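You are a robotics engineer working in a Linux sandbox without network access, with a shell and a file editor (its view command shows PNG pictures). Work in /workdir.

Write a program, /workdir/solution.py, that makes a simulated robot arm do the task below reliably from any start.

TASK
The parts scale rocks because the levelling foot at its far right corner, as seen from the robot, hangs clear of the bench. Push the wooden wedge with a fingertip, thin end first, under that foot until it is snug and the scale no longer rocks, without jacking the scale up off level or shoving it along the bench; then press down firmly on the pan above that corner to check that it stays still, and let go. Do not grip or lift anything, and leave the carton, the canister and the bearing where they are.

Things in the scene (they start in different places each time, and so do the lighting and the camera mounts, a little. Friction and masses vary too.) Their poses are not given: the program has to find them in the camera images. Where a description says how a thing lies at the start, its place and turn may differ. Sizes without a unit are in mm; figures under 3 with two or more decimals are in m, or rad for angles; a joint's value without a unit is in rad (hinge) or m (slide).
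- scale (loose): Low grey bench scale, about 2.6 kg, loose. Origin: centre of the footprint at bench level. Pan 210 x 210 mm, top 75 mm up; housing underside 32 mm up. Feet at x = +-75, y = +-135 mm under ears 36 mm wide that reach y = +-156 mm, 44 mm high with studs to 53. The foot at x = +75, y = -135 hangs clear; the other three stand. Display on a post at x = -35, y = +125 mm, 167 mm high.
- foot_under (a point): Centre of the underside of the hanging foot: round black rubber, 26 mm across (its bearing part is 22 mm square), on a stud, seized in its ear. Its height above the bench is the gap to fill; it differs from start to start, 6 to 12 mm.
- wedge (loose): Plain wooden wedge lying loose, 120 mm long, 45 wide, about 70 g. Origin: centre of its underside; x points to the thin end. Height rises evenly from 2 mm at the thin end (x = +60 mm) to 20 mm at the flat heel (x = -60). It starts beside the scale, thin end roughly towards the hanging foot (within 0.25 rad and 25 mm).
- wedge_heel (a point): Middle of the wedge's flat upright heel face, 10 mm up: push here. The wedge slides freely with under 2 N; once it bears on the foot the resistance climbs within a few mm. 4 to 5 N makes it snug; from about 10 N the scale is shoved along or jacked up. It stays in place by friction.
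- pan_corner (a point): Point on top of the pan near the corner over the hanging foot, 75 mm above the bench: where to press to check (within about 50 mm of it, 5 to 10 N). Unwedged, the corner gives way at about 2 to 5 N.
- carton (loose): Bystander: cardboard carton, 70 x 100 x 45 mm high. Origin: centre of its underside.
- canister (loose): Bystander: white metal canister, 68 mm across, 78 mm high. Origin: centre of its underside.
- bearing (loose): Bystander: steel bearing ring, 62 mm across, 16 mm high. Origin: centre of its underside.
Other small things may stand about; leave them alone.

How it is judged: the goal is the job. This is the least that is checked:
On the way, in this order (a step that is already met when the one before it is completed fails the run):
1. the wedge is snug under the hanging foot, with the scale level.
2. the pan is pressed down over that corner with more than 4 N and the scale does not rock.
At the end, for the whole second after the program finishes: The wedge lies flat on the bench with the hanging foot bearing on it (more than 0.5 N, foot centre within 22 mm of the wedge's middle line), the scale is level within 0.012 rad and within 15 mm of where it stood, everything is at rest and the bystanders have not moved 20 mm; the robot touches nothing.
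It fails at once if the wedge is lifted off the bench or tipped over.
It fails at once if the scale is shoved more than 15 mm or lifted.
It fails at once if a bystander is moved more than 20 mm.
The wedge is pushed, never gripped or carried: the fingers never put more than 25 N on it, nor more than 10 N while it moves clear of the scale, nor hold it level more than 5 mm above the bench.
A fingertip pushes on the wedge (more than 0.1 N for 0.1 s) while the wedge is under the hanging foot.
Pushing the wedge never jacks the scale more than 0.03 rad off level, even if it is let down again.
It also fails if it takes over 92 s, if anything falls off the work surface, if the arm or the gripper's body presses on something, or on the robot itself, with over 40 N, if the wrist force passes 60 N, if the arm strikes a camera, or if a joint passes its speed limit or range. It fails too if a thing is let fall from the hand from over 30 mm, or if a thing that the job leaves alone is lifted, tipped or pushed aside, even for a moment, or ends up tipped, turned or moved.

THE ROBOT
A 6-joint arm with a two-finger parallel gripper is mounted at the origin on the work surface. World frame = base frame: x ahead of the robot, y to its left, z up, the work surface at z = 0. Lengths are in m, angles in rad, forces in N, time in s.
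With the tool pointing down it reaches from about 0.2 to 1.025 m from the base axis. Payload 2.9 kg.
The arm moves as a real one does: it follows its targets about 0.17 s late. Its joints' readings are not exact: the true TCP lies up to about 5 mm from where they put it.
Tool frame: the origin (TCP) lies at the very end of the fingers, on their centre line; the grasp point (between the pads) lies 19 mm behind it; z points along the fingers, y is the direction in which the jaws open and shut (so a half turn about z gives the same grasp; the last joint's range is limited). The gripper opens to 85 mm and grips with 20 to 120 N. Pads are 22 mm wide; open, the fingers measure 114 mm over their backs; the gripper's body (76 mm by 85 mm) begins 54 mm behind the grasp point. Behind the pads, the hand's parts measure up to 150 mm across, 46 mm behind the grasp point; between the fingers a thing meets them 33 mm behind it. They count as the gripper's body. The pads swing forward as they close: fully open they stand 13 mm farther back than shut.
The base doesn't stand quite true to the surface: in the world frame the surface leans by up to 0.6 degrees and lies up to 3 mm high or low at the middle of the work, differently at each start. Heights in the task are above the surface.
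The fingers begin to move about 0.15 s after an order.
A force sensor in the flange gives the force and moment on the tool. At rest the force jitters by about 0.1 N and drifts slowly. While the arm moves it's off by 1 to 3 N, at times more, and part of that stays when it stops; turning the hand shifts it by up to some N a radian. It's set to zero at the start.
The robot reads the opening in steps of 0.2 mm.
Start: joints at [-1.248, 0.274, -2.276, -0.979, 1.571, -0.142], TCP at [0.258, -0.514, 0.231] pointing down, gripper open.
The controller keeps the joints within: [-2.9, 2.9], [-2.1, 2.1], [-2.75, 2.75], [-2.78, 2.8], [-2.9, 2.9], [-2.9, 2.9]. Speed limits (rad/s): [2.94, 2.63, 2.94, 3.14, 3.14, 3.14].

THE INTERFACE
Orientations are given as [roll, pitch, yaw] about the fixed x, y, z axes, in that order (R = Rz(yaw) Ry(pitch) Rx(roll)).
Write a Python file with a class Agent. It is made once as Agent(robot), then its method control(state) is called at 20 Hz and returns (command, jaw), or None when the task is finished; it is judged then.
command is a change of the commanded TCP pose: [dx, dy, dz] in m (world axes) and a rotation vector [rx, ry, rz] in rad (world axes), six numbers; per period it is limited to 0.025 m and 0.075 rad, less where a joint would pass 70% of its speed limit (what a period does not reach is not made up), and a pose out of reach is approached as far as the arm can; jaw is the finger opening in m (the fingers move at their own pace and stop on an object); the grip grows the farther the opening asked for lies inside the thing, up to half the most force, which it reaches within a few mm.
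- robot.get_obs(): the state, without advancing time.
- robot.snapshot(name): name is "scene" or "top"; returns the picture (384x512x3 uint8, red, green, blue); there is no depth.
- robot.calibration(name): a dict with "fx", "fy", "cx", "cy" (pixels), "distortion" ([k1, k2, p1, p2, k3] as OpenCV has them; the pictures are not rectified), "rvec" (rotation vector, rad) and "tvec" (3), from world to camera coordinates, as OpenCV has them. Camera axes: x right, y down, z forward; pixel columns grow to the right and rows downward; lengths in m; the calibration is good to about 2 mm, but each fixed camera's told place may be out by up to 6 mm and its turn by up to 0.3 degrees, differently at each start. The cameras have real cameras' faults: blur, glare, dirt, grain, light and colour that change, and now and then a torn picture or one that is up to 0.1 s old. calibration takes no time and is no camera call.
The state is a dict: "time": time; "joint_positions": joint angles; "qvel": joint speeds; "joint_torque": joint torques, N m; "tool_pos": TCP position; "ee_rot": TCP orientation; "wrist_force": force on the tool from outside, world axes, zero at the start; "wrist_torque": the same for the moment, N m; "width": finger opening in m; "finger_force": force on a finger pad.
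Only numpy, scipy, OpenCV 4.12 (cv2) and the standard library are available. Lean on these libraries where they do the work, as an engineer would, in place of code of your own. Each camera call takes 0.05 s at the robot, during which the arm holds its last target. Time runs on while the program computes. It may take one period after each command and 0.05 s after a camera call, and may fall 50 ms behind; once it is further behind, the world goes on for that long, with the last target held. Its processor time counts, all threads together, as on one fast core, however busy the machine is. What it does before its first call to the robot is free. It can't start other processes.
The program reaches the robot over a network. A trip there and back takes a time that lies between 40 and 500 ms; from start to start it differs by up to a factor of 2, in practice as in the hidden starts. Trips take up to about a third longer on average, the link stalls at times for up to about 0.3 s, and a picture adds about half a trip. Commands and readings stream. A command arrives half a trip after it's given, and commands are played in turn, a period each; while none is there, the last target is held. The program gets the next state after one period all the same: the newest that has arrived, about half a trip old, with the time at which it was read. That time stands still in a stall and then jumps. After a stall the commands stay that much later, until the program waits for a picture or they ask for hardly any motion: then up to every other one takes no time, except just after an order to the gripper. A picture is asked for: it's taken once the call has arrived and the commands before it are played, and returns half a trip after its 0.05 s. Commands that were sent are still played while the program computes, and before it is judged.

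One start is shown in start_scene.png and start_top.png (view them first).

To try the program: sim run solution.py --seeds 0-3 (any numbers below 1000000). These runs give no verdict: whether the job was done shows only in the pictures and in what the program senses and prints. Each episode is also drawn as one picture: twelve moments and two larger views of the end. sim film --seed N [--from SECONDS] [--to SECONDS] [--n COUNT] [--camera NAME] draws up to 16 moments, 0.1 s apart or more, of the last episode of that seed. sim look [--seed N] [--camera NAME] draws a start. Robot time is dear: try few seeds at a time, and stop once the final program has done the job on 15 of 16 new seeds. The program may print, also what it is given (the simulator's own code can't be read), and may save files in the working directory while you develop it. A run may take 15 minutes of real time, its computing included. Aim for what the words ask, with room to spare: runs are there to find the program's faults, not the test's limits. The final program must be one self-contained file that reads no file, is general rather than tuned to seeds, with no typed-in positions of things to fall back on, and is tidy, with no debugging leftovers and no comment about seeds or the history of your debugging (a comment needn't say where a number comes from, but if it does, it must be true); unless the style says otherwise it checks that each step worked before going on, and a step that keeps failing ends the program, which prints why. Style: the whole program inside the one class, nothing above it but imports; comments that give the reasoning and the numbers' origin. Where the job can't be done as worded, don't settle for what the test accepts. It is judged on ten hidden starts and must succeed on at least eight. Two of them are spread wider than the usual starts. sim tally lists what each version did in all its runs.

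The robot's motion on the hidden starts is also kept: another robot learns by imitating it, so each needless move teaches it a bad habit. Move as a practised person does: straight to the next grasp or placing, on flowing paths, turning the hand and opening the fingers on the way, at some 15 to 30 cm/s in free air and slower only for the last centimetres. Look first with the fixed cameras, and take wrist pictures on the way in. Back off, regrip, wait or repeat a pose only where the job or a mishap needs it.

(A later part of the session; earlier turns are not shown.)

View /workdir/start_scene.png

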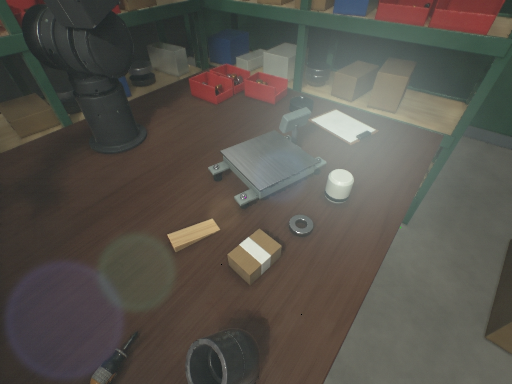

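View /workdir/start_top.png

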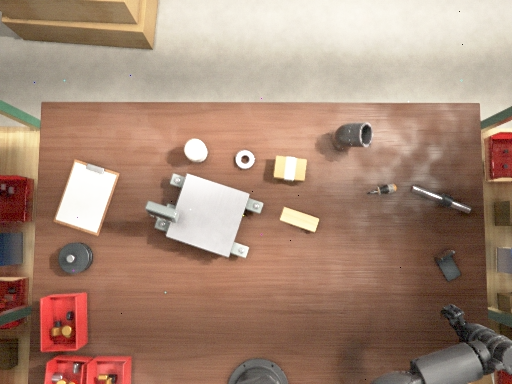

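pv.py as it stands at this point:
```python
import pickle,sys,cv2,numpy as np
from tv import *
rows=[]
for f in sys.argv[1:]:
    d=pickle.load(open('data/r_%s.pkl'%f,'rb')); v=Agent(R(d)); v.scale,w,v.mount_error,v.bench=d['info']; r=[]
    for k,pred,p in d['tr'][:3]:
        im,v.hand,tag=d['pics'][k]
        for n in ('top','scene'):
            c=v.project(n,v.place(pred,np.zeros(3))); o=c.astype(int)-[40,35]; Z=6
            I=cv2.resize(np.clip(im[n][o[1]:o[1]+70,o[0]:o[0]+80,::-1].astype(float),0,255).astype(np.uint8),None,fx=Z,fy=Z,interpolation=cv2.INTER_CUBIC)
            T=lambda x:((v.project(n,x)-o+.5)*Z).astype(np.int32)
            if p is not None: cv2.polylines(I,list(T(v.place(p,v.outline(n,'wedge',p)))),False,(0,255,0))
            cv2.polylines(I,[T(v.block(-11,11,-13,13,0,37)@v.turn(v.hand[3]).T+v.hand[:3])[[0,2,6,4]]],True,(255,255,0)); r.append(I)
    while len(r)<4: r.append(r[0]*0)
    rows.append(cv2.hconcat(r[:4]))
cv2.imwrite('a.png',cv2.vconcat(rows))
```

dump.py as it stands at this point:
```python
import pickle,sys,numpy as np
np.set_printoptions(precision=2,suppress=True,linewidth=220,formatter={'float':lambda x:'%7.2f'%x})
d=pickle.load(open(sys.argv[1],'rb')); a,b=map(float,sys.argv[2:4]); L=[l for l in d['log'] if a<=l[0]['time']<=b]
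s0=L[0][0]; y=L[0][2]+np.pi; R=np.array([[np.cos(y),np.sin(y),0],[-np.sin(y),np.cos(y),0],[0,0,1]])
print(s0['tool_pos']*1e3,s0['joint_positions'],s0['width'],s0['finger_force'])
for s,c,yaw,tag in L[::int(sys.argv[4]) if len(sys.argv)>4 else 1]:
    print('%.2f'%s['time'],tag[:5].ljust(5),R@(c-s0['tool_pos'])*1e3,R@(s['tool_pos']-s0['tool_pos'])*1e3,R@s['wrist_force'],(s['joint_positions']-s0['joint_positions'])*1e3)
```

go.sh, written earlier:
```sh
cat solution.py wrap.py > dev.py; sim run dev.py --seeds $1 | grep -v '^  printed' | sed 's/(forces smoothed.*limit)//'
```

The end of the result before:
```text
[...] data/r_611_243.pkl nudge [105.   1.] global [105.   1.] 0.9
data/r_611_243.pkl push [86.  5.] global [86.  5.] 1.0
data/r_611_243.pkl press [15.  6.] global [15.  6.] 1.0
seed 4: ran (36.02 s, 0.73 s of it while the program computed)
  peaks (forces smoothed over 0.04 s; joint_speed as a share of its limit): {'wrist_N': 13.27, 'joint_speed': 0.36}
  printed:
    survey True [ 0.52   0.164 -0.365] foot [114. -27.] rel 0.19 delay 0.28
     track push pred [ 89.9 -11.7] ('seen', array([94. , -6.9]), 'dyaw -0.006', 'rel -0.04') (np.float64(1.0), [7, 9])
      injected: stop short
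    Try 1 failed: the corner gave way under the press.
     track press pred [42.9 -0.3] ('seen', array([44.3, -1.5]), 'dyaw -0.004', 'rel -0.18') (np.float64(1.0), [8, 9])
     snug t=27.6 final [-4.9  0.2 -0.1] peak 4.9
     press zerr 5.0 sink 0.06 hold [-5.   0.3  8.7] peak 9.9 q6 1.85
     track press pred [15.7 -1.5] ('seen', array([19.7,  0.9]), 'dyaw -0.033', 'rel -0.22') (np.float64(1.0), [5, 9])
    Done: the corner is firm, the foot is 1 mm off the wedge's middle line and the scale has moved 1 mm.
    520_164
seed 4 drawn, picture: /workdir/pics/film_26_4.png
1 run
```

```bash
cd /workdir; bash go.sh 100-105 | grep -v drawn
```

```bash
cd /workdir; sed -n 1,345p solution.py
```

```text
seed 100: ran (26.32 s, 0.67 s of it while the program computed)
  peaks : {'wrist_N': 8.41, 'joint_speed': 0.29}
    survey True [ 0.603  0.245 -0.381] foot [118.  -7.] rel 0.10 delay 0.28
     track push pred [89.5 -2.7] ('seen', array([93.5,  1.5]), 'dyaw -0.063', 'rel -0.02') (np.float64(0.83), [6, 6])
     snug t=16.2 final [-5.2 -0.3  1.3] peak 5.3
     press zerr 2.1 sink 0.05 hold [-4.1 -0.7  7.6] peak 7.9 q6 1.78
     track press pred [5.5 0.1] ('seen', array([3.4, 2.2]), 'dyaw 0.053', 'rel 0.07') (np.float64(0.92), [6, 7])
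    Done: the corner is firm, the foot is 2 mm off the wedge's middle line and the scale has moved 1 mm.
    603_244
seed 101: ran (21.63 s, 0.73 s of it while the program computed)
  peaks : {'wrist_N': 6.58, 'joint_speed': 0.21}
    survey True [ 0.605  0.229 -0.102] foot [114.  -6.] rel 0.24 delay 0.30
     track push pred [89.7 -2.4] ('seen', array([90.2, -5. ]), 'dyaw 0.003', 'rel 0.20') (np.float64(1.0), [7, 1])
     snug t=11.0 final [-4.6 -0.3 -0.9] peak 4.8
     press zerr 1.9 sink 0.08 hold [-2.8 -0.1  5.7] peak 6.4 q6 1.44
     track press pred [33.5 -0.2] ('seen', array([29.7,  0.6]), 'dyaw -0.015', 'rel 0.08') (np.float64(0.88), [7, 9])
    Done: the corner is firm, the foot is 1 mm off the wedge's middle line and the scale has moved 0 mm.
    605_229
seed 102: ran (26.99 s, 0.66 s of it while the program computed)
  peaks : {'wrist_N': 7.38, 'joint_speed': 0.29}
    survey True [ 0.518  0.192 -0.248] foot [106. -29.] rel 0.25 delay 0.30
     track push pred [ 85.6 -16.2] ('seen', array([ 87.1, -13.7]), 'dyaw -0.004', 'rel 0.05') (np.float64(1.0), [7, 6])
     snug t=15.9 final [-3.5 -1.   0. ] peak 3.8
     press zerr 0.8 sink 0.08 hold [-3.  -0.6  6.3] peak 6.7 q6 1.83
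     track press pred [15.6 -2.5] ('seen', array([14.9, -2.3]), 'dyaw -0.015', 'rel -0.24') (np.float64(1.0), [5, 8])
    Done: the corner is firm, the foot is 2 mm off the wedge's middle line and the scale has moved 1 mm.
    518_191
seed 103: ran (30.47 s, 0.71 s of it while the program computed)
  peaks : {'wrist_N': 9.67, 'joint_speed': 0.25}
    survey True [0.5   0.095 0.034] foot [146. -34.] rel 0.09 delay 0.30
     track push pred [89.9 -6.8] ('seen', array([92.7, -5.2]), 'dyaw 0.003', 'rel -0.21') (np.float64(1.0), [7, 7])
     snug t=19.4 final [ 0.1 -0.2  0.7] peak 0.5
     press zerr 1.1 sink 0.09 hold [-4.   0.8  8.1] peak 9.5 q6 1.52
     track press pred [ 7.  -0.2] ('seen', array([5.3, 1.3]), 'dyaw -0.042', 'rel -0.36') (np.float64(1.0), [4, 10])
    Done: the corner is firm, the foot is 1 mm off the wedge's middle line and the scale has moved 3 mm.
    500_94
seed 104: ran (20.18 s, 0.57 s of it while the program computed)
  peaks : {'wrist_N': 6.66, 'joint_speed': 0.29}
    survey True [ 0.627  0.186 -0.336] foot [122.   4.] rel 0.08 delay 0.28
     track push pred [90.   1.3] ('seen', array([91.9,  3.6]), 'dyaw -0.022', 'rel 0.09') (np.float64(1.0), [7, 6])
     snug t=10.8 final [-4.  -0.3  0.4] peak 4.2
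     press zerr 3.6 sink 0.06 hold [-3.   0.1  5.7] peak 5.9 q6 1.50
     track press pred [30.9  0.1] ('seen', array([22.9,  1. ]), 'dyaw 0.001', 'rel 0.16') (np.float64(0.81), [6, 10])
    Done: the corner is firm, the foot is 1 mm off the wedge's middle line and the scale has moved 0 mm.
    627_185
seed 105: ran (21.45 s, 0.57 s of it while the program computed)
  peaks : {'wrist_N': 8.91, 'joint_speed': 0.32}
    survey True [ 0.464  0.149 -0.151] foot [110. -21.] rel 0.06 delay 0.30
     track push pred [89.8 -9.6] ('seen', array([88.4, -7.4]), 'dyaw -0.001', 'rel -0.10') (np.float64(1.0), [8, 9])
     snug t=12.1 final [-4.3  0.3 -0.7] peak 4.5
     press zerr 4.1 sink 0.08 hold [-3.5  0.2  6.6] peak 6.9 q6 1.64
     track press pred [27.2 -0.4] ('seen', array([27.9, -0.3]), 'dyaw -0.028', 'rel -0.28') (np.float64(1.0), [6, 9])
    Done: the corner is firm, the foot is 0 mm off the wedge's middle line and the scale has moved 0 mm.
    464_148
6 run
```

```text
import cv2
import numpy as np
from scipy.interpolate import BPoly
from scipy.ndimage import gaussian_filter1d
from scipy.optimize import least_squares
from scipy.spatial.transform import Rotation


class Agent:
    """Wedges the hanging foot of the scale, then presses on the pan to check it.

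    The outlines of scale and wedge are fitted to both fixed cameras at once. The
    fingertips, a little apart, lie flat against the wedge's heel and steer it until it points
    at the foot. The last centimetres, and the press, go by the wrist force.

    A thing's pose is [x, y, yaw] on the bench. The hand always points down; its pose is
    [x, y, z, yaw]. Units are m, rad, N and s, except that shapes are listed in mm.
    """

    class Mishap(Exception):
        """A step did not work; the message says why."""

    PERIOD = 0.05
    CAMERAS = ("top", "scene")
    CONFIRMED = 0.6         # share of an outline that must be found; a true fit has 0.8 to 1
    TRIES = 3
    LAST_TRY_BY = 60.0      # a try takes up to about 30 s of the 92 allowed

    # Points and sizes in the things' own frames, from the task's description.
    FOOT = np.array([0.075, -0.135, 0.0])
    PRESS = np.array([0.072, -0.080, 0.075])    # leaves the tips 10 mm inside the pan's rim
    HEEL = -0.060
    HALF_WIDTH = 0.0225
    CENTROID = -0.0164      # of the wedge's side, a trapezium 20 and 2 mm high
    TIP = 0.011             # from the TCP to the pushing side: half a pad's width

    # Cameras and arm together may misplace the tips by about 10 mm. A narrow tip that far
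    # off the middle would spin the wedge; 22 mm apart, both tips are still on the 45 mm
    # heel, one on each side of its middle, and the wedge cannot get in between them.
    JAW = 0.022
    STAND_OFF = 0.014       # behind the face to be pushed, for the same 10 mm

    # The wedge rises 0.15 mm per mm, so the near edge of the 22 mm foot meets it with the
    # foot's centre at wedge x = 44 mm for a 6 mm gap and at x = 4 mm for a 12 mm gap.
    LOOK_AT = 0.090         # the thin end still shows in front of the ear
    FEEL_FROM = 0.053       # 44 mm, plus room for a skew foot and for the cameras' error
    FEEL_TO = -0.012

    # Steering. Pushed at the heel, the wedge turns like a trailer being backed, about an
    # axle near its thin end. With the axle at x = 30 mm and a radius of 130 mm, the friction
    # at its four corners sums to a push some 12 mm off the middle line and 0.3 rad askew.
    # The tips' spread and friction can give that, so the heel stays flat against them.
    AXLE = 0.030
    MAX_CURVATURE = 1 / 0.130
    STRIDE = 0.0005
    PUSH_HEIGHT = 0.011     # mid-heel, as bench and arm may be 8 mm out either way

    # Straight edges for the coarse search: (direction, x, y, z, length), in mm.
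    SCALE_LINES = ([("x", x, y, 75, 65) for x in (-70, 0, 70) for y in (-105, 105)]
                   + [("y", x, y, 75, 65) for y in (-70, 0, 70) for x in (-105, 105)]
                   + [("x", x, y, 44, 35) for x in (-75, 75) for y in (-156, 156)]
                   + [("y", x, y, 44, 35) for x in (-93, -57, 57, 93) for y in (-135, 135)])
    # The wedge's ends count twice, as they alone fix its place lengthwise.
    WEDGE_LINES = ([("x", x, y, 11 - 0.15 * x, 40) for x in (-40, 0, 40) for y in (-22.5, 22.5)]
                   + [("y", x, 0, 11 - 0.15 * x, 40) for x in (-60, 60)] * 2)

    def __init__(self, robot):
        self.robot = robot
        self.lens = {}
        for name in self.CAMERAS:
            c = robot.calibration(name)
            matrix = np.array([[c["fx"], 0, c["cx"]], [0, c["fy"], c["cy"]], [0, 0, 1]])
            rotation = Rotation.from_rotvec(c["rvec"]).as_matrix()
            self.lens[name] = (matrix, np.asarray(c["distortion"], float), rotation,
                               -rotation.T @ c["tvec"])
        # The middle of the work is taken to be where the top camera looks.
        _, _, rotation, centre = self.lens["top"]
        self.middle = centre - rotation[2] * centre[2] / rotation[2, 2]
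        self.mount_error = {name: np.zeros(6) for name in self.CAMERAS}   # shift, turn
        self.bench = np.zeros(3)        # height at the middle, slope along x and along y
        self.scale = self.wedge = self.hand = self.state = self.delay = None
        self.fresh = True
        self.forces = []
        self.steps = self.job()

    def control(self, state):
        if self.state is None:
            self.hand = np.r_[state["tool_pos"], state["ee_rot"][2]]
        self.fresh = self.state is None or state["time"] > self.state["time"]
        if self.fresh:
            self.forces.append(np.array(state["wrist_force"]))
        self.state = state
        target = next(self.steps, None)
        if target is None:
            return None
        change, self.hand = target - self.hand, target
        return np.r_[change[:3], 0, 0, change[3]], self.JAW

    # ------------------------------------------------------------------ the job

    def job(self):
        """Yields the hand's target for each period, until the job is done or given up."""
        if not any(self.survey(shots) for shots in (3, 5, 7)):
            print("Stopped: the scale and the wedge cannot be made out in the pictures.")
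            return
        for attempt in range(self.TRIES):
            try:
                if attempt:
                    self.find_wedge_again()
                # Up to 8 mm off line the foot still bears in full. Once the thin end is
                # past the foot, there is no room for the hand beside the wedge.
                miss = self.foot_in(self.steer(self.wedge, self.FEEL_FROM)[-1])[1]
                if abs(miss) > 0.008 and self.foot_in(self.wedge)[0] > 0.060:
                    yield from self.nudge_sideways()
                yield from self.push_to_foot()
                yield from self.push_snug()
                yield from self.press_pan()
                print(self.verdict())
                return
            except self.Mishap as mishap:
                print(f"Try {attempt + 1} failed: {mishap}.")
                yield from self.stand_back()
            if self.state["time"] > self.LAST_TRY_BY:
                break
        print("Stopped: the scale could not be steadied, for the reasons above.")

    def nudge_sideways(self):
        """Shifts a wedge that lies too far off line to be steered in the room left."""
        shift = self.foot_in(self.wedge)[1]
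        side = np.sign(shift)
        # Pushed at its centroid the wedge slides without turning. It is only 13 mm high
        # there, so the tips go low, the last 8 mm slowly. The jaws lie along the wedge,
        # which leaves the hand slim towards the bystanders.
        touch = -side * (self.HALF_WIDTH + self.TIP)
        ends = self.place(self.wedge, np.array(
            [[self.CENTROID, touch - side * self.STAND_OFF, 0.008],
             [self.CENTROID, touch + shift, 0.008]]))
        yaw = self.hand_yaw(self.wedge[2] + np.pi / 2, 0.0, ends[0])
        start, end = np.c_[ends, [yaw, yaw]]
        low = start + [0, 0, 0.008, 0]
        yield from self.follow([(self.swoop(low), 0.28), (np.linspace(low, start, 9), 0.015)],
                               guarded=False)
        # Should the tips have met the bench, they come up so as not to scrape along it.
        yield from self.hold(self.delay)
        if self.extra_force()[2] > 2:
            start[2] += 0.004
            end[2] += 0.004
        yield from self.follow([(np.linspace(start, end, 40), 0.05)])
        self.wedge[:2] += shift * self.turn(self.wedge[2])[:2, 1]

        # Off the side, over the wedge and round behind the heel, where it can be seen.
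        off = end + 0.015 * (start - end) / np.linalg.norm(start - end)
        clear = off + [0, 0, 0.06, 0]
        behind = self.place(self.wedge, np.array([self.HEEL - 0.045, 0, 0.06]))
        behind = np.r_[behind, self.hand_yaw(self.wedge[2], 0.0, behind)]
        yield from self.follow([(self.curve(off, clear, clear, behind), 0.2)])
        yield from self.hold(0.1)
        self.find_wedge_again()

    def push_to_foot(self):
        """Comes down behind the heel and steers the thin end in under the foot."""
        poses = self.steer(self.wedge, self.FEEL_FROM)
        turn = poses[-1, 2] - poses[0, 2]
        contact = np.array([self.HEEL - self.TIP, 0, self.PUSH_HEIGHT])
        start = self.place(self.wedge, contact - [self.STAND_OFF, 0, 0])
        start = np.r_[start, self.hand_yaw(self.wedge[2], turn, start)]
        legs = [(self.swoop(start, 0.02, self.wedge[2]), 0.28)]
        ahead = self.foot_in(self.wedge)[0]
        if ahead < self.FEEL_FROM + self.STAND_OFF:
            # The wedge may bear already, so even the heel has to be found by feel.
            yield from self.follow(legs)
            self.wedge[:2] -= self.STAND_OFF * self.turn(self.wedge[2])[:2, 0]
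            return
        # One look on the way, after at least 20 mm, shows whether the wedge is following
        # and takes out the error between arm and cameras while there is room to steer.
        poses = self.steer(self.wedge, max(min(self.LOOK_AT, ahead - 0.02), self.FEEL_FROM))
        path = self.hand_path(poses, contact, start[3])
        path = gaussian_filter1d(np.r_[np.linspace(start, path[0], 28, endpoint=False), path],
                                 3, axis=0, mode="nearest")
        self.wedge = poses[-1]
        yield from self.follow(legs + [(path, 0.07)])
        yield from self.hold(0.1)
        # If hand or glare hide the wedge altogether, the plan stands; the press checks it.
        seen = self.track_wedge(self.look(1))
        if seen is not None:
            stray, self.wedge = seen - self.wedge, seen
            if np.linalg.norm(stray[:2]) > 0.018 or abs(stray[2]) > 0.15:
                raise self.Mishap("the wedge did not follow the fingertips")
        poses = self.steer(self.wedge, self.FEEL_FROM)
        if abs(self.foot_in(poses[-1])[1]) > 0.014:
            raise self.Mishap("the wedge has run too far off line")
        path = self.hand_path(poses, self.tip_in(self.wedge), self.hand[3])
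        self.wedge = poses[-1]
        yield from self.follow([(path, 0.06)], end_speed=0.004)

    def push_snug(self):
        """Creeps on until the wedge resists with 4 to 5 N."""
        # The resistance was measured to climb by about 2.5 N/mm. With 1.3 mm under way when
        # the first 1.2 N show, it stays below 5 N; the rest is done at a quarter the speed.
        speed = 0.0013 / self.delay
        along = self.turn(self.wedge[2])[:, 0]
        along[2] = along[:2] @ self.bench[1:]
        first, zero, borne = len(self.forces), None, None   # borne: travel since it bore
        while True:
            # The sensor's offset wanders, so the force of free sliding (about 0.5 N) is
            # the zero, and it is kept up to date for as long as the wedge is free.
            if borne is None:
                past = self.forces[first:-15][-40:]
                zero = np.median(past if len(past) > 5 else self.forces[first - 4:first + 6], 0)
            resistance = (zero - np.mean(self.forces[-2:], axis=0)) @ along
            # 4 mm more, with the 1.3 under way, lift the foot by at most 0.8 mm, under half
            # of what level allows: the push ends there, and the press will tell. If there
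            # is next to no resistance by then, it was only the sensor drifting.
            far = borne is not None and borne > 0.004
            if resistance > 4.0 or (far and resistance > 2.0):
                break
            if resistance < 0.9 or far:
                borne = None
            elif resistance > 1.2 and borne is None:
                borne = 0.0
            if self.foot_in(self.wedge)[0] < self.FEEL_TO:
                raise self.Mishap("the wedge went all the way in without bearing on the foot")
            target = self.creep(along, speed if borne is None else speed / 4)
            self.wedge[:2] += (target - self.hand)[:2]
            if borne is not None:
                borne += np.linalg.norm(target - self.hand)
            yield target
        yield from self.hold(self.delay)
        if (zero - np.mean(self.forces[-3:], axis=0)) @ along < 2.0:
            raise self.Mishap("the wedge's resistance did not last")

    def press_pan(self):
        """Presses on the corner with about 7 N, checks that it stays still, and lets go."""
        # Arm and bench together may be 8 mm out in height, so the feeling starts above that.
        above = self.place(self.scale, self.PRESS + [0, 0, 0.010])
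        swing = np.arctan2(above[1], above[0]) - np.arctan2(self.hand[1], self.hand[0])
        above = np.r_[above, self.hand[3] + swing]      # the last joint need not turn
        # Straight off the heel first, so that the tips do not drag the wedge up.
        back = self.hand - np.r_[0.018 * self.turn(self.wedge[2])[:, 0], 0]
        path = self.curve(back, back + [0, 0, 0.11, 0], back + [0, 0, 0.13, 0],
                          above + [0, 0, 0.05, 0], above)
        yield from self.follow([(path, 0.22)], end_speed=0.002, guarded=False)
        yield from self.hold(0.15)

        # Against the pan the arm was measured to give 10 to 15 N per mm commanded. So only
        # 0.5 mm may be under way when the touch shows, and 0.2 mm of it are called back.
        down = np.array([0, 0, -1.0])
        first = len(self.forces)
        while True:
            zero = np.median(self.forces[first - 3:][-25:], axis=0)
            if (self.forces[-1] - zero)[2] > 1.5:
                touch = self.state["tool_pos"][2]
                yield self.hand + [0, 0, 0.0002, 0]
                yield from self.hold(self.delay)
                if (np.mean(self.forces[-3:], axis=0) - zero)[2] > 0.8:
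                    break
            if self.hand[2] < above[2] - 0.026:
                raise self.Mishap("the pan was not where it was seen")
            yield self.creep(down, 0.0005 / self.delay)

        # A loose scale tips about the diagonal through two standing feet, 104 mm from the
        # tips and 75 mm below them. Their friction can brace it so that it hardly sinks,
        # but then the pan drags them outwards, and 75/104 of that drag cancels the press.
        # What remains has to pass the 5 N at which an unwedged corner gives way.
        outwards = self.turn(self.scale[2]) @ [135, -75, 0] / np.hypot(135, 75)
        firm, give_up = 0.0, self.state["time"] + 8
        while firm < 0.9:
            force = np.mean(self.forces[-3:], axis=0) - zero
            drag = max(force @ outwards, 0)
            # A supported corner was measured to sink 0.1 mm and not to drag outwards at all.
            if drag > 2 or touch - self.state["tool_pos"][2] > 0.0006:
                raise self.Mishap("the corner gave way under the press")
            if self.state["time"] > give_up:
                raise self.Mishap("the press never became firm")
            load = force[2] - 75 / 104 * drag
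            firm = firm + self.PERIOD if load > 5.3 else 0.0
            # What is lacking is made up over two delays, so that it does not overshoot.
            yield self.creep(down, max(6.2 - load, 0) / 10e3 / (2 * self.delay))
        yield from self.follow([(self.curve(self.hand + [0, 0, 0.05, 0]), 0.15)], guarded=False)

    def verdict(self):
        """A last look: is the foot well on the wedge, and the scale where it stood?"""
        images = self.look(1)
        scale, _, share = self.fit(images, "scale", self.scale)
        wedge = self.track_wedge(images)
        if wedge is None or share < self.CONFIRMED:
            return "Done by feel: the corner is firm, but the last pictures were unclear."
        moved, off = np.linalg.norm(scale[:2] - self.scale[:2]), abs(self.foot_in(wedge)[1])
        # Neither fault can be undone by pushing, so they are only reported.
        outcome = "Done" if moved < 0.015 and off < 0.022 else "Stopped, not as it should be"
        return (f"{outcome}: the corner is firm, the foot is {1000 * off:.0f} mm off the "
                f"wedge's middle line and the scale has moved {1000 * moved:.0f} mm.")

    def stand_back(self):
        """Lifts the hand off whatever it touches and clears the view of the wedge."""
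        behind = np.r_[self.place(self.wedge, np.array([self.HEEL - 0.08, 0, 0.12])), self.hand[3]]
        # At the heel the way out is backwards; anywhere else it is straight up.
        off = self.hand - np.r_[0.012 * self.turn(self.wedge[2])[:, 0], 0] * (self.hand[2] < 0.03)
        up = np.r_[off[:2], max(off[2], 0.13), off[3]]
        yield from self.follow([(self.curve(off, up, up, behind), 0.2)], guarded=False)
        yield from self.hold(0.15)

    # ------------------------------------------------------------------ planning

    @staticmethod
    def turn(yaw):
        c, s = np.cos(yaw), np.sin(yaw)
        return np.array([[c, -s, 0], [s, c, 0], [0, 0, 1]])

    def place(self, pose, points, bench=None):
        """World coordinates of points given in the frame of a thing on the bench."""
        bench = self.bench if bench is None else bench
        world = points @ self.turn(pose[2]).T + [pose[0], pose[1], 0]
        world[..., 2] += bench[0] + (world[..., :2] - self.middle[:2]) @ bench[1:]
        return world

    def foot_in(self, wedge):
        """How far the hanging foot lies ahead and to the left of a wedge's centre."""
        return (self.place(self.scale, self.FOOT)[:2] - wedge[:2]) @ self.turn(wedge[2])[:2, :2]

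    def tip_in(self, wedge):
        """The commanded TCP in a wedge's frame."""
        offset = (self.hand[:3] - self.place(wedge, np.zeros(3))) @ self.turn(wedge[2])
        return np.r_[offset[:2], self.PUSH_HEIGHT]

    def steer(self, wedge, until):
        """The wedge's poses as it is steered on until the foot is `until` ahead of it."""
        poses = [np.array(wedge)]
        x, y = self.foot_in(wedge)
        while x > until and len(poses) < 600:
            # The one arc whose tangent meets the foot 30 mm ahead of the axle, which is
            # just before the wedge can bear. The floor keeps the law tame near its end.
            reach = max((x - self.AXLE) ** 2 + y ** 2 - 0.030 ** 2, 0.025 ** 2)
            bend = np.clip(2 * y / reach, -self.MAX_CURVATURE, self.MAX_CURVATURE)
            twist = np.array([1, -bend * self.AXLE, bend]) * self.STRIDE
            poses.append(poses[-1] + self.turn(poses[-1][2]) @ twist)
            x, y = self.foot_in(poses[-1])
        return np.array(poses)

    def hand_path(self, poses, contact, yaw):
        """The hand's poses if it moves as one body with the wedge, starting at `yaw`."""
        return np.array([np.r_[self.place(p, contact), yaw + p[2] - poses[0, 2]] for p in poses])

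    def hand_yaw(self, heading, turn, where):
        """Of the two yaws that push along `heading`, the nearer that leaves room to turn."""
```

```bash
cd /workdir; python3 pl.py data/r_500_94.pkl data/r_518_191.pkl; python3 pv.py 627_185 603_244 500_94; python3 dump.py data/r_500_94.pkl 14 19.6 3 | cut -c1-150
```

View /workdir/p.png

View /workdir/a.png

```text
[ 553.24 -120.84    9.71] [  -0.36    0.91   -2.34   -1.69    1.57    1.50] 0.021924000000000003 0.14114275050815195
14.01 snug  [   1.43   -0.31    0.01] [   0.00    0.00    0.00] [  -3.04    1.05    0.00] [   0.00    0.00    0.00    0.00    0.00    0.00]
14.16 snug  [   2.09   -0.31    0.01] [   0.66    0.05    0.00] [  -3.14    0.35    0.11] [   1.17   -0.00   -0.00   -0.00   -0.00    1.17]
14.31 snug  [   2.75   -0.31    0.01] [   1.33    0.09    0.00] [  -2.94    0.84    0.14] [   2.35   -0.01   -0.00   -0.00   -0.00    2.35]
14.46 snug  [   3.41   -0.31    0.01] [   1.95   -0.53    0.23] [  -2.72    1.09   -0.59] [   3.54   -0.00    1.15    0.00    0.00    3.51]
14.61 snug  [   4.07   -0.31    0.01] [   2.60   -0.65    0.28] [  -3.10    0.34   -0.39] [   4.71    0.00    1.42    0.00    0.00    4.70]
14.76 snug  [   4.73   -0.31    0.01] [   3.26   -0.60    0.28] [  -2.87    0.61   -0.16] [   5.87    0.00    1.42    0.00   -0.00    5.88]
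14.91 snug  [   5.40   -0.31    0.01] [   3.93   -0.33    0.05] [  -2.96    0.48   -0.54] [   7.04    0.00    1.42    0.96    0.00    7.06]
15.06 snug  [   6.06   -0.31    0.01] [   4.60   -0.27    0.03] [  -3.13    0.42   -0.17] [   8.21   -0.00    1.43    1.05   -0.00    8.23]
15.21 snug  [   6.72   -0.31    0.01] [   5.25   -0.22    0.03] [  -3.42    0.90    0.12] [   9.37   -0.00    1.43    1.04   -0.01    9.40]
15.36 snug  [   7.38   -0.31    0.01] [   5.89   -0.17    0.04] [  -3.81    0.76   -0.19] [  10.51   -0.00    1.43    1.04   -0.02   10.58]
15.51 snug  [   7.71   -0.31    0.01] [   6.52   -0.12    0.03] [  -4.79    0.70    0.18] [  11.64   -0.00    1.43    1.04   -0.04   11.76]
15.66 snug  [   7.87   -0.31    0.01] [   7.08   -0.07    0.03] [  -5.50    1.02    0.27] [  12.62   -0.00    1.43    1.04   -0.06   12.76]
15.81 snug  [   8.04   -0.31    0.01] [   7.34   -0.05    0.04] [  -5.99    0.08    0.36] [  13.09   -0.00    1.43    1.04   -0.07   13.25]
15.96 snug  [   8.20   -0.31    0.01] [   7.52   -0.39    0.01] [  -6.14    1.60    0.70] [  13.46   -0.00    2.37    1.93   -0.07   13.41]
16.11 snug  [   8.37   -0.31    0.01] [   7.71   -0.46    0.03] [  -6.08    1.23   -0.06] [  13.80   -0.00    2.54    1.99   -0.08   13.41]
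16.26 snug  [   8.54   -0.31    0.01] [   7.90   -0.67    0.46] [  -5.50    1.16   -3.06] [  14.16   -0.80    2.53    2.03   -0.06   13.83]
16.41 snug  [   8.70   -0.31    0.01] [   8.09   -0.86    0.83] [  -5.66    0.83   -2.73] [  14.52   -1.45    2.53    2.02   -0.06   14.94]
16.56 snug  [   8.87   -0.31    0.01] [   8.23   -0.85    0.83] [  -5.77    0.97   -2.65] [  14.76   -1.45    2.53    2.02   -0.07   14.95]
16.71 snug  [   9.03   -0.31    0.01] [   8.36   -0.84    0.84] [  -6.23    0.68   -2.07] [  15.00   -1.46    2.53    2.01   -0.07   14.95]
16.86 snug  [   9.20   -0.31    0.01] [   8.52   -0.84    0.84] [  -6.39    0.91   -1.87] [  15.28   -1.46    2.54    2.01   -0.08   14.95]
17.01 snug  [   9.36   -0.31    0.01] [   8.69   -0.82    0.84] [  -6.48    1.00   -1.95] [  15.59   -1.46    2.54    2.01   -0.08   16.37]
17.16 snug  [   9.53   -0.31    0.01] [   8.87   -0.81    0.84] [  -6.29    0.16   -1.87] [  15.90   -1.46    2.54    2.00   -0.08   16.43]
17.31 snug  [   9.69   -0.31    0.01] [   9.03   -0.80    0.84] [  -6.43    0.21   -1.78] [  16.19   -1.46    2.55    2.00   -0.08   16.43]
17.46 snug  [   9.86   -0.31    0.01] [   9.20   -0.79    0.85] [  -6.28    0.22   -1.37] [  16.48   -1.46    2.55    1.99   -0.08   16.43]
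17.61 snug  [  10.02   -0.31    0.01] [   9.37   -0.78    0.85] [  -6.80   -0.08   -1.00] [  16.78   -1.46    2.55    1.99   -0.08   16.43]
17.76 snug  [  10.19   -0.31    0.01] [   9.54   -0.76    0.85] [  -6.33   -0.20   -1.04] [  17.08   -1.46    2.55    1.99   -0.08   16.43]
17.91 snug  [  10.35   -0.31    0.01] [   9.95   -0.76    0.85] [  -5.66    0.56   -1.81] [  17.38   -1.46    2.55    1.99    1.01   17.94]
18.06 snug  [  10.52   -0.31    0.02] [  10.16   -0.75    0.85] [  -6.12   -0.21   -1.52] [  17.69   -1.46    2.55    1.99    1.16   17.94]
18.21 snug  [  10.68   -0.31    0.02] [  10.32   -0.73    0.85] [  -6.18   -0.05   -1.24] [  17.97   -1.46    2.55    1.99    1.16   17.94]
18.36 snug  [  10.85   -0.31    0.02] [  10.49   -0.72    0.85] [  -6.12   -0.17   -1.67] [  18.27   -1.46    2.55    1.99    1.16   17.94]
18.51 snug  [  11.01   -0.31    0.02] [  10.66   -0.70    0.85] [  -6.44   -0.46   -1.37] [  18.56   -1.46    2.55    1.99    1.16   17.94]
18.66 snug  [  11.18   -0.31    0.02] [  10.82   -0.69    0.85] [  -6.44   -0.37   -1.33] [  18.86   -1.46    2.55    1.99    1.16   19.50]
18.81 snug  [  11.34   -0.31    0.02] [  10.99   -0.68    0.85] [  -6.48   -0.35   -1.20] [  19.15   -1.47    2.55    1.99    1.16   19.51]
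18.96 snug  [  11.51   -0.31    0.02] [  11.15   -0.66    0.85] [  -6.51   -0.25   -1.28] [  19.44   -1.46    2.55    1.99    1.16   19.51]
19.11 snug  [  11.62   -0.31    0.02] [  11.32   -0.64    0.85] [  -6.43   -0.17   -1.54] [  19.74   -1.46    2.55    1.99    1.16   19.51]
19.26 snug  [  11.62   -0.31    0.02] [  11.48   -0.63    0.85] [  -6.15   -0.13   -1.24] [  20.03   -1.46    2.55    1.99    1.16   19.50]
19.41 press [  10.89   -0.31    0.10] [  11.55   -0.62    0.85] [  -6.11    0.32   -1.11] [  20.15   -1.46    2.55    1.99    1.16   20.44]
19.56 press [   4.58   -0.30    8.38] [  11.56   -0.62    0.85] [  -5.91    0.36   -1.22] [  20.17   -1.46    2.55    1.99    1.16   20.95]
```

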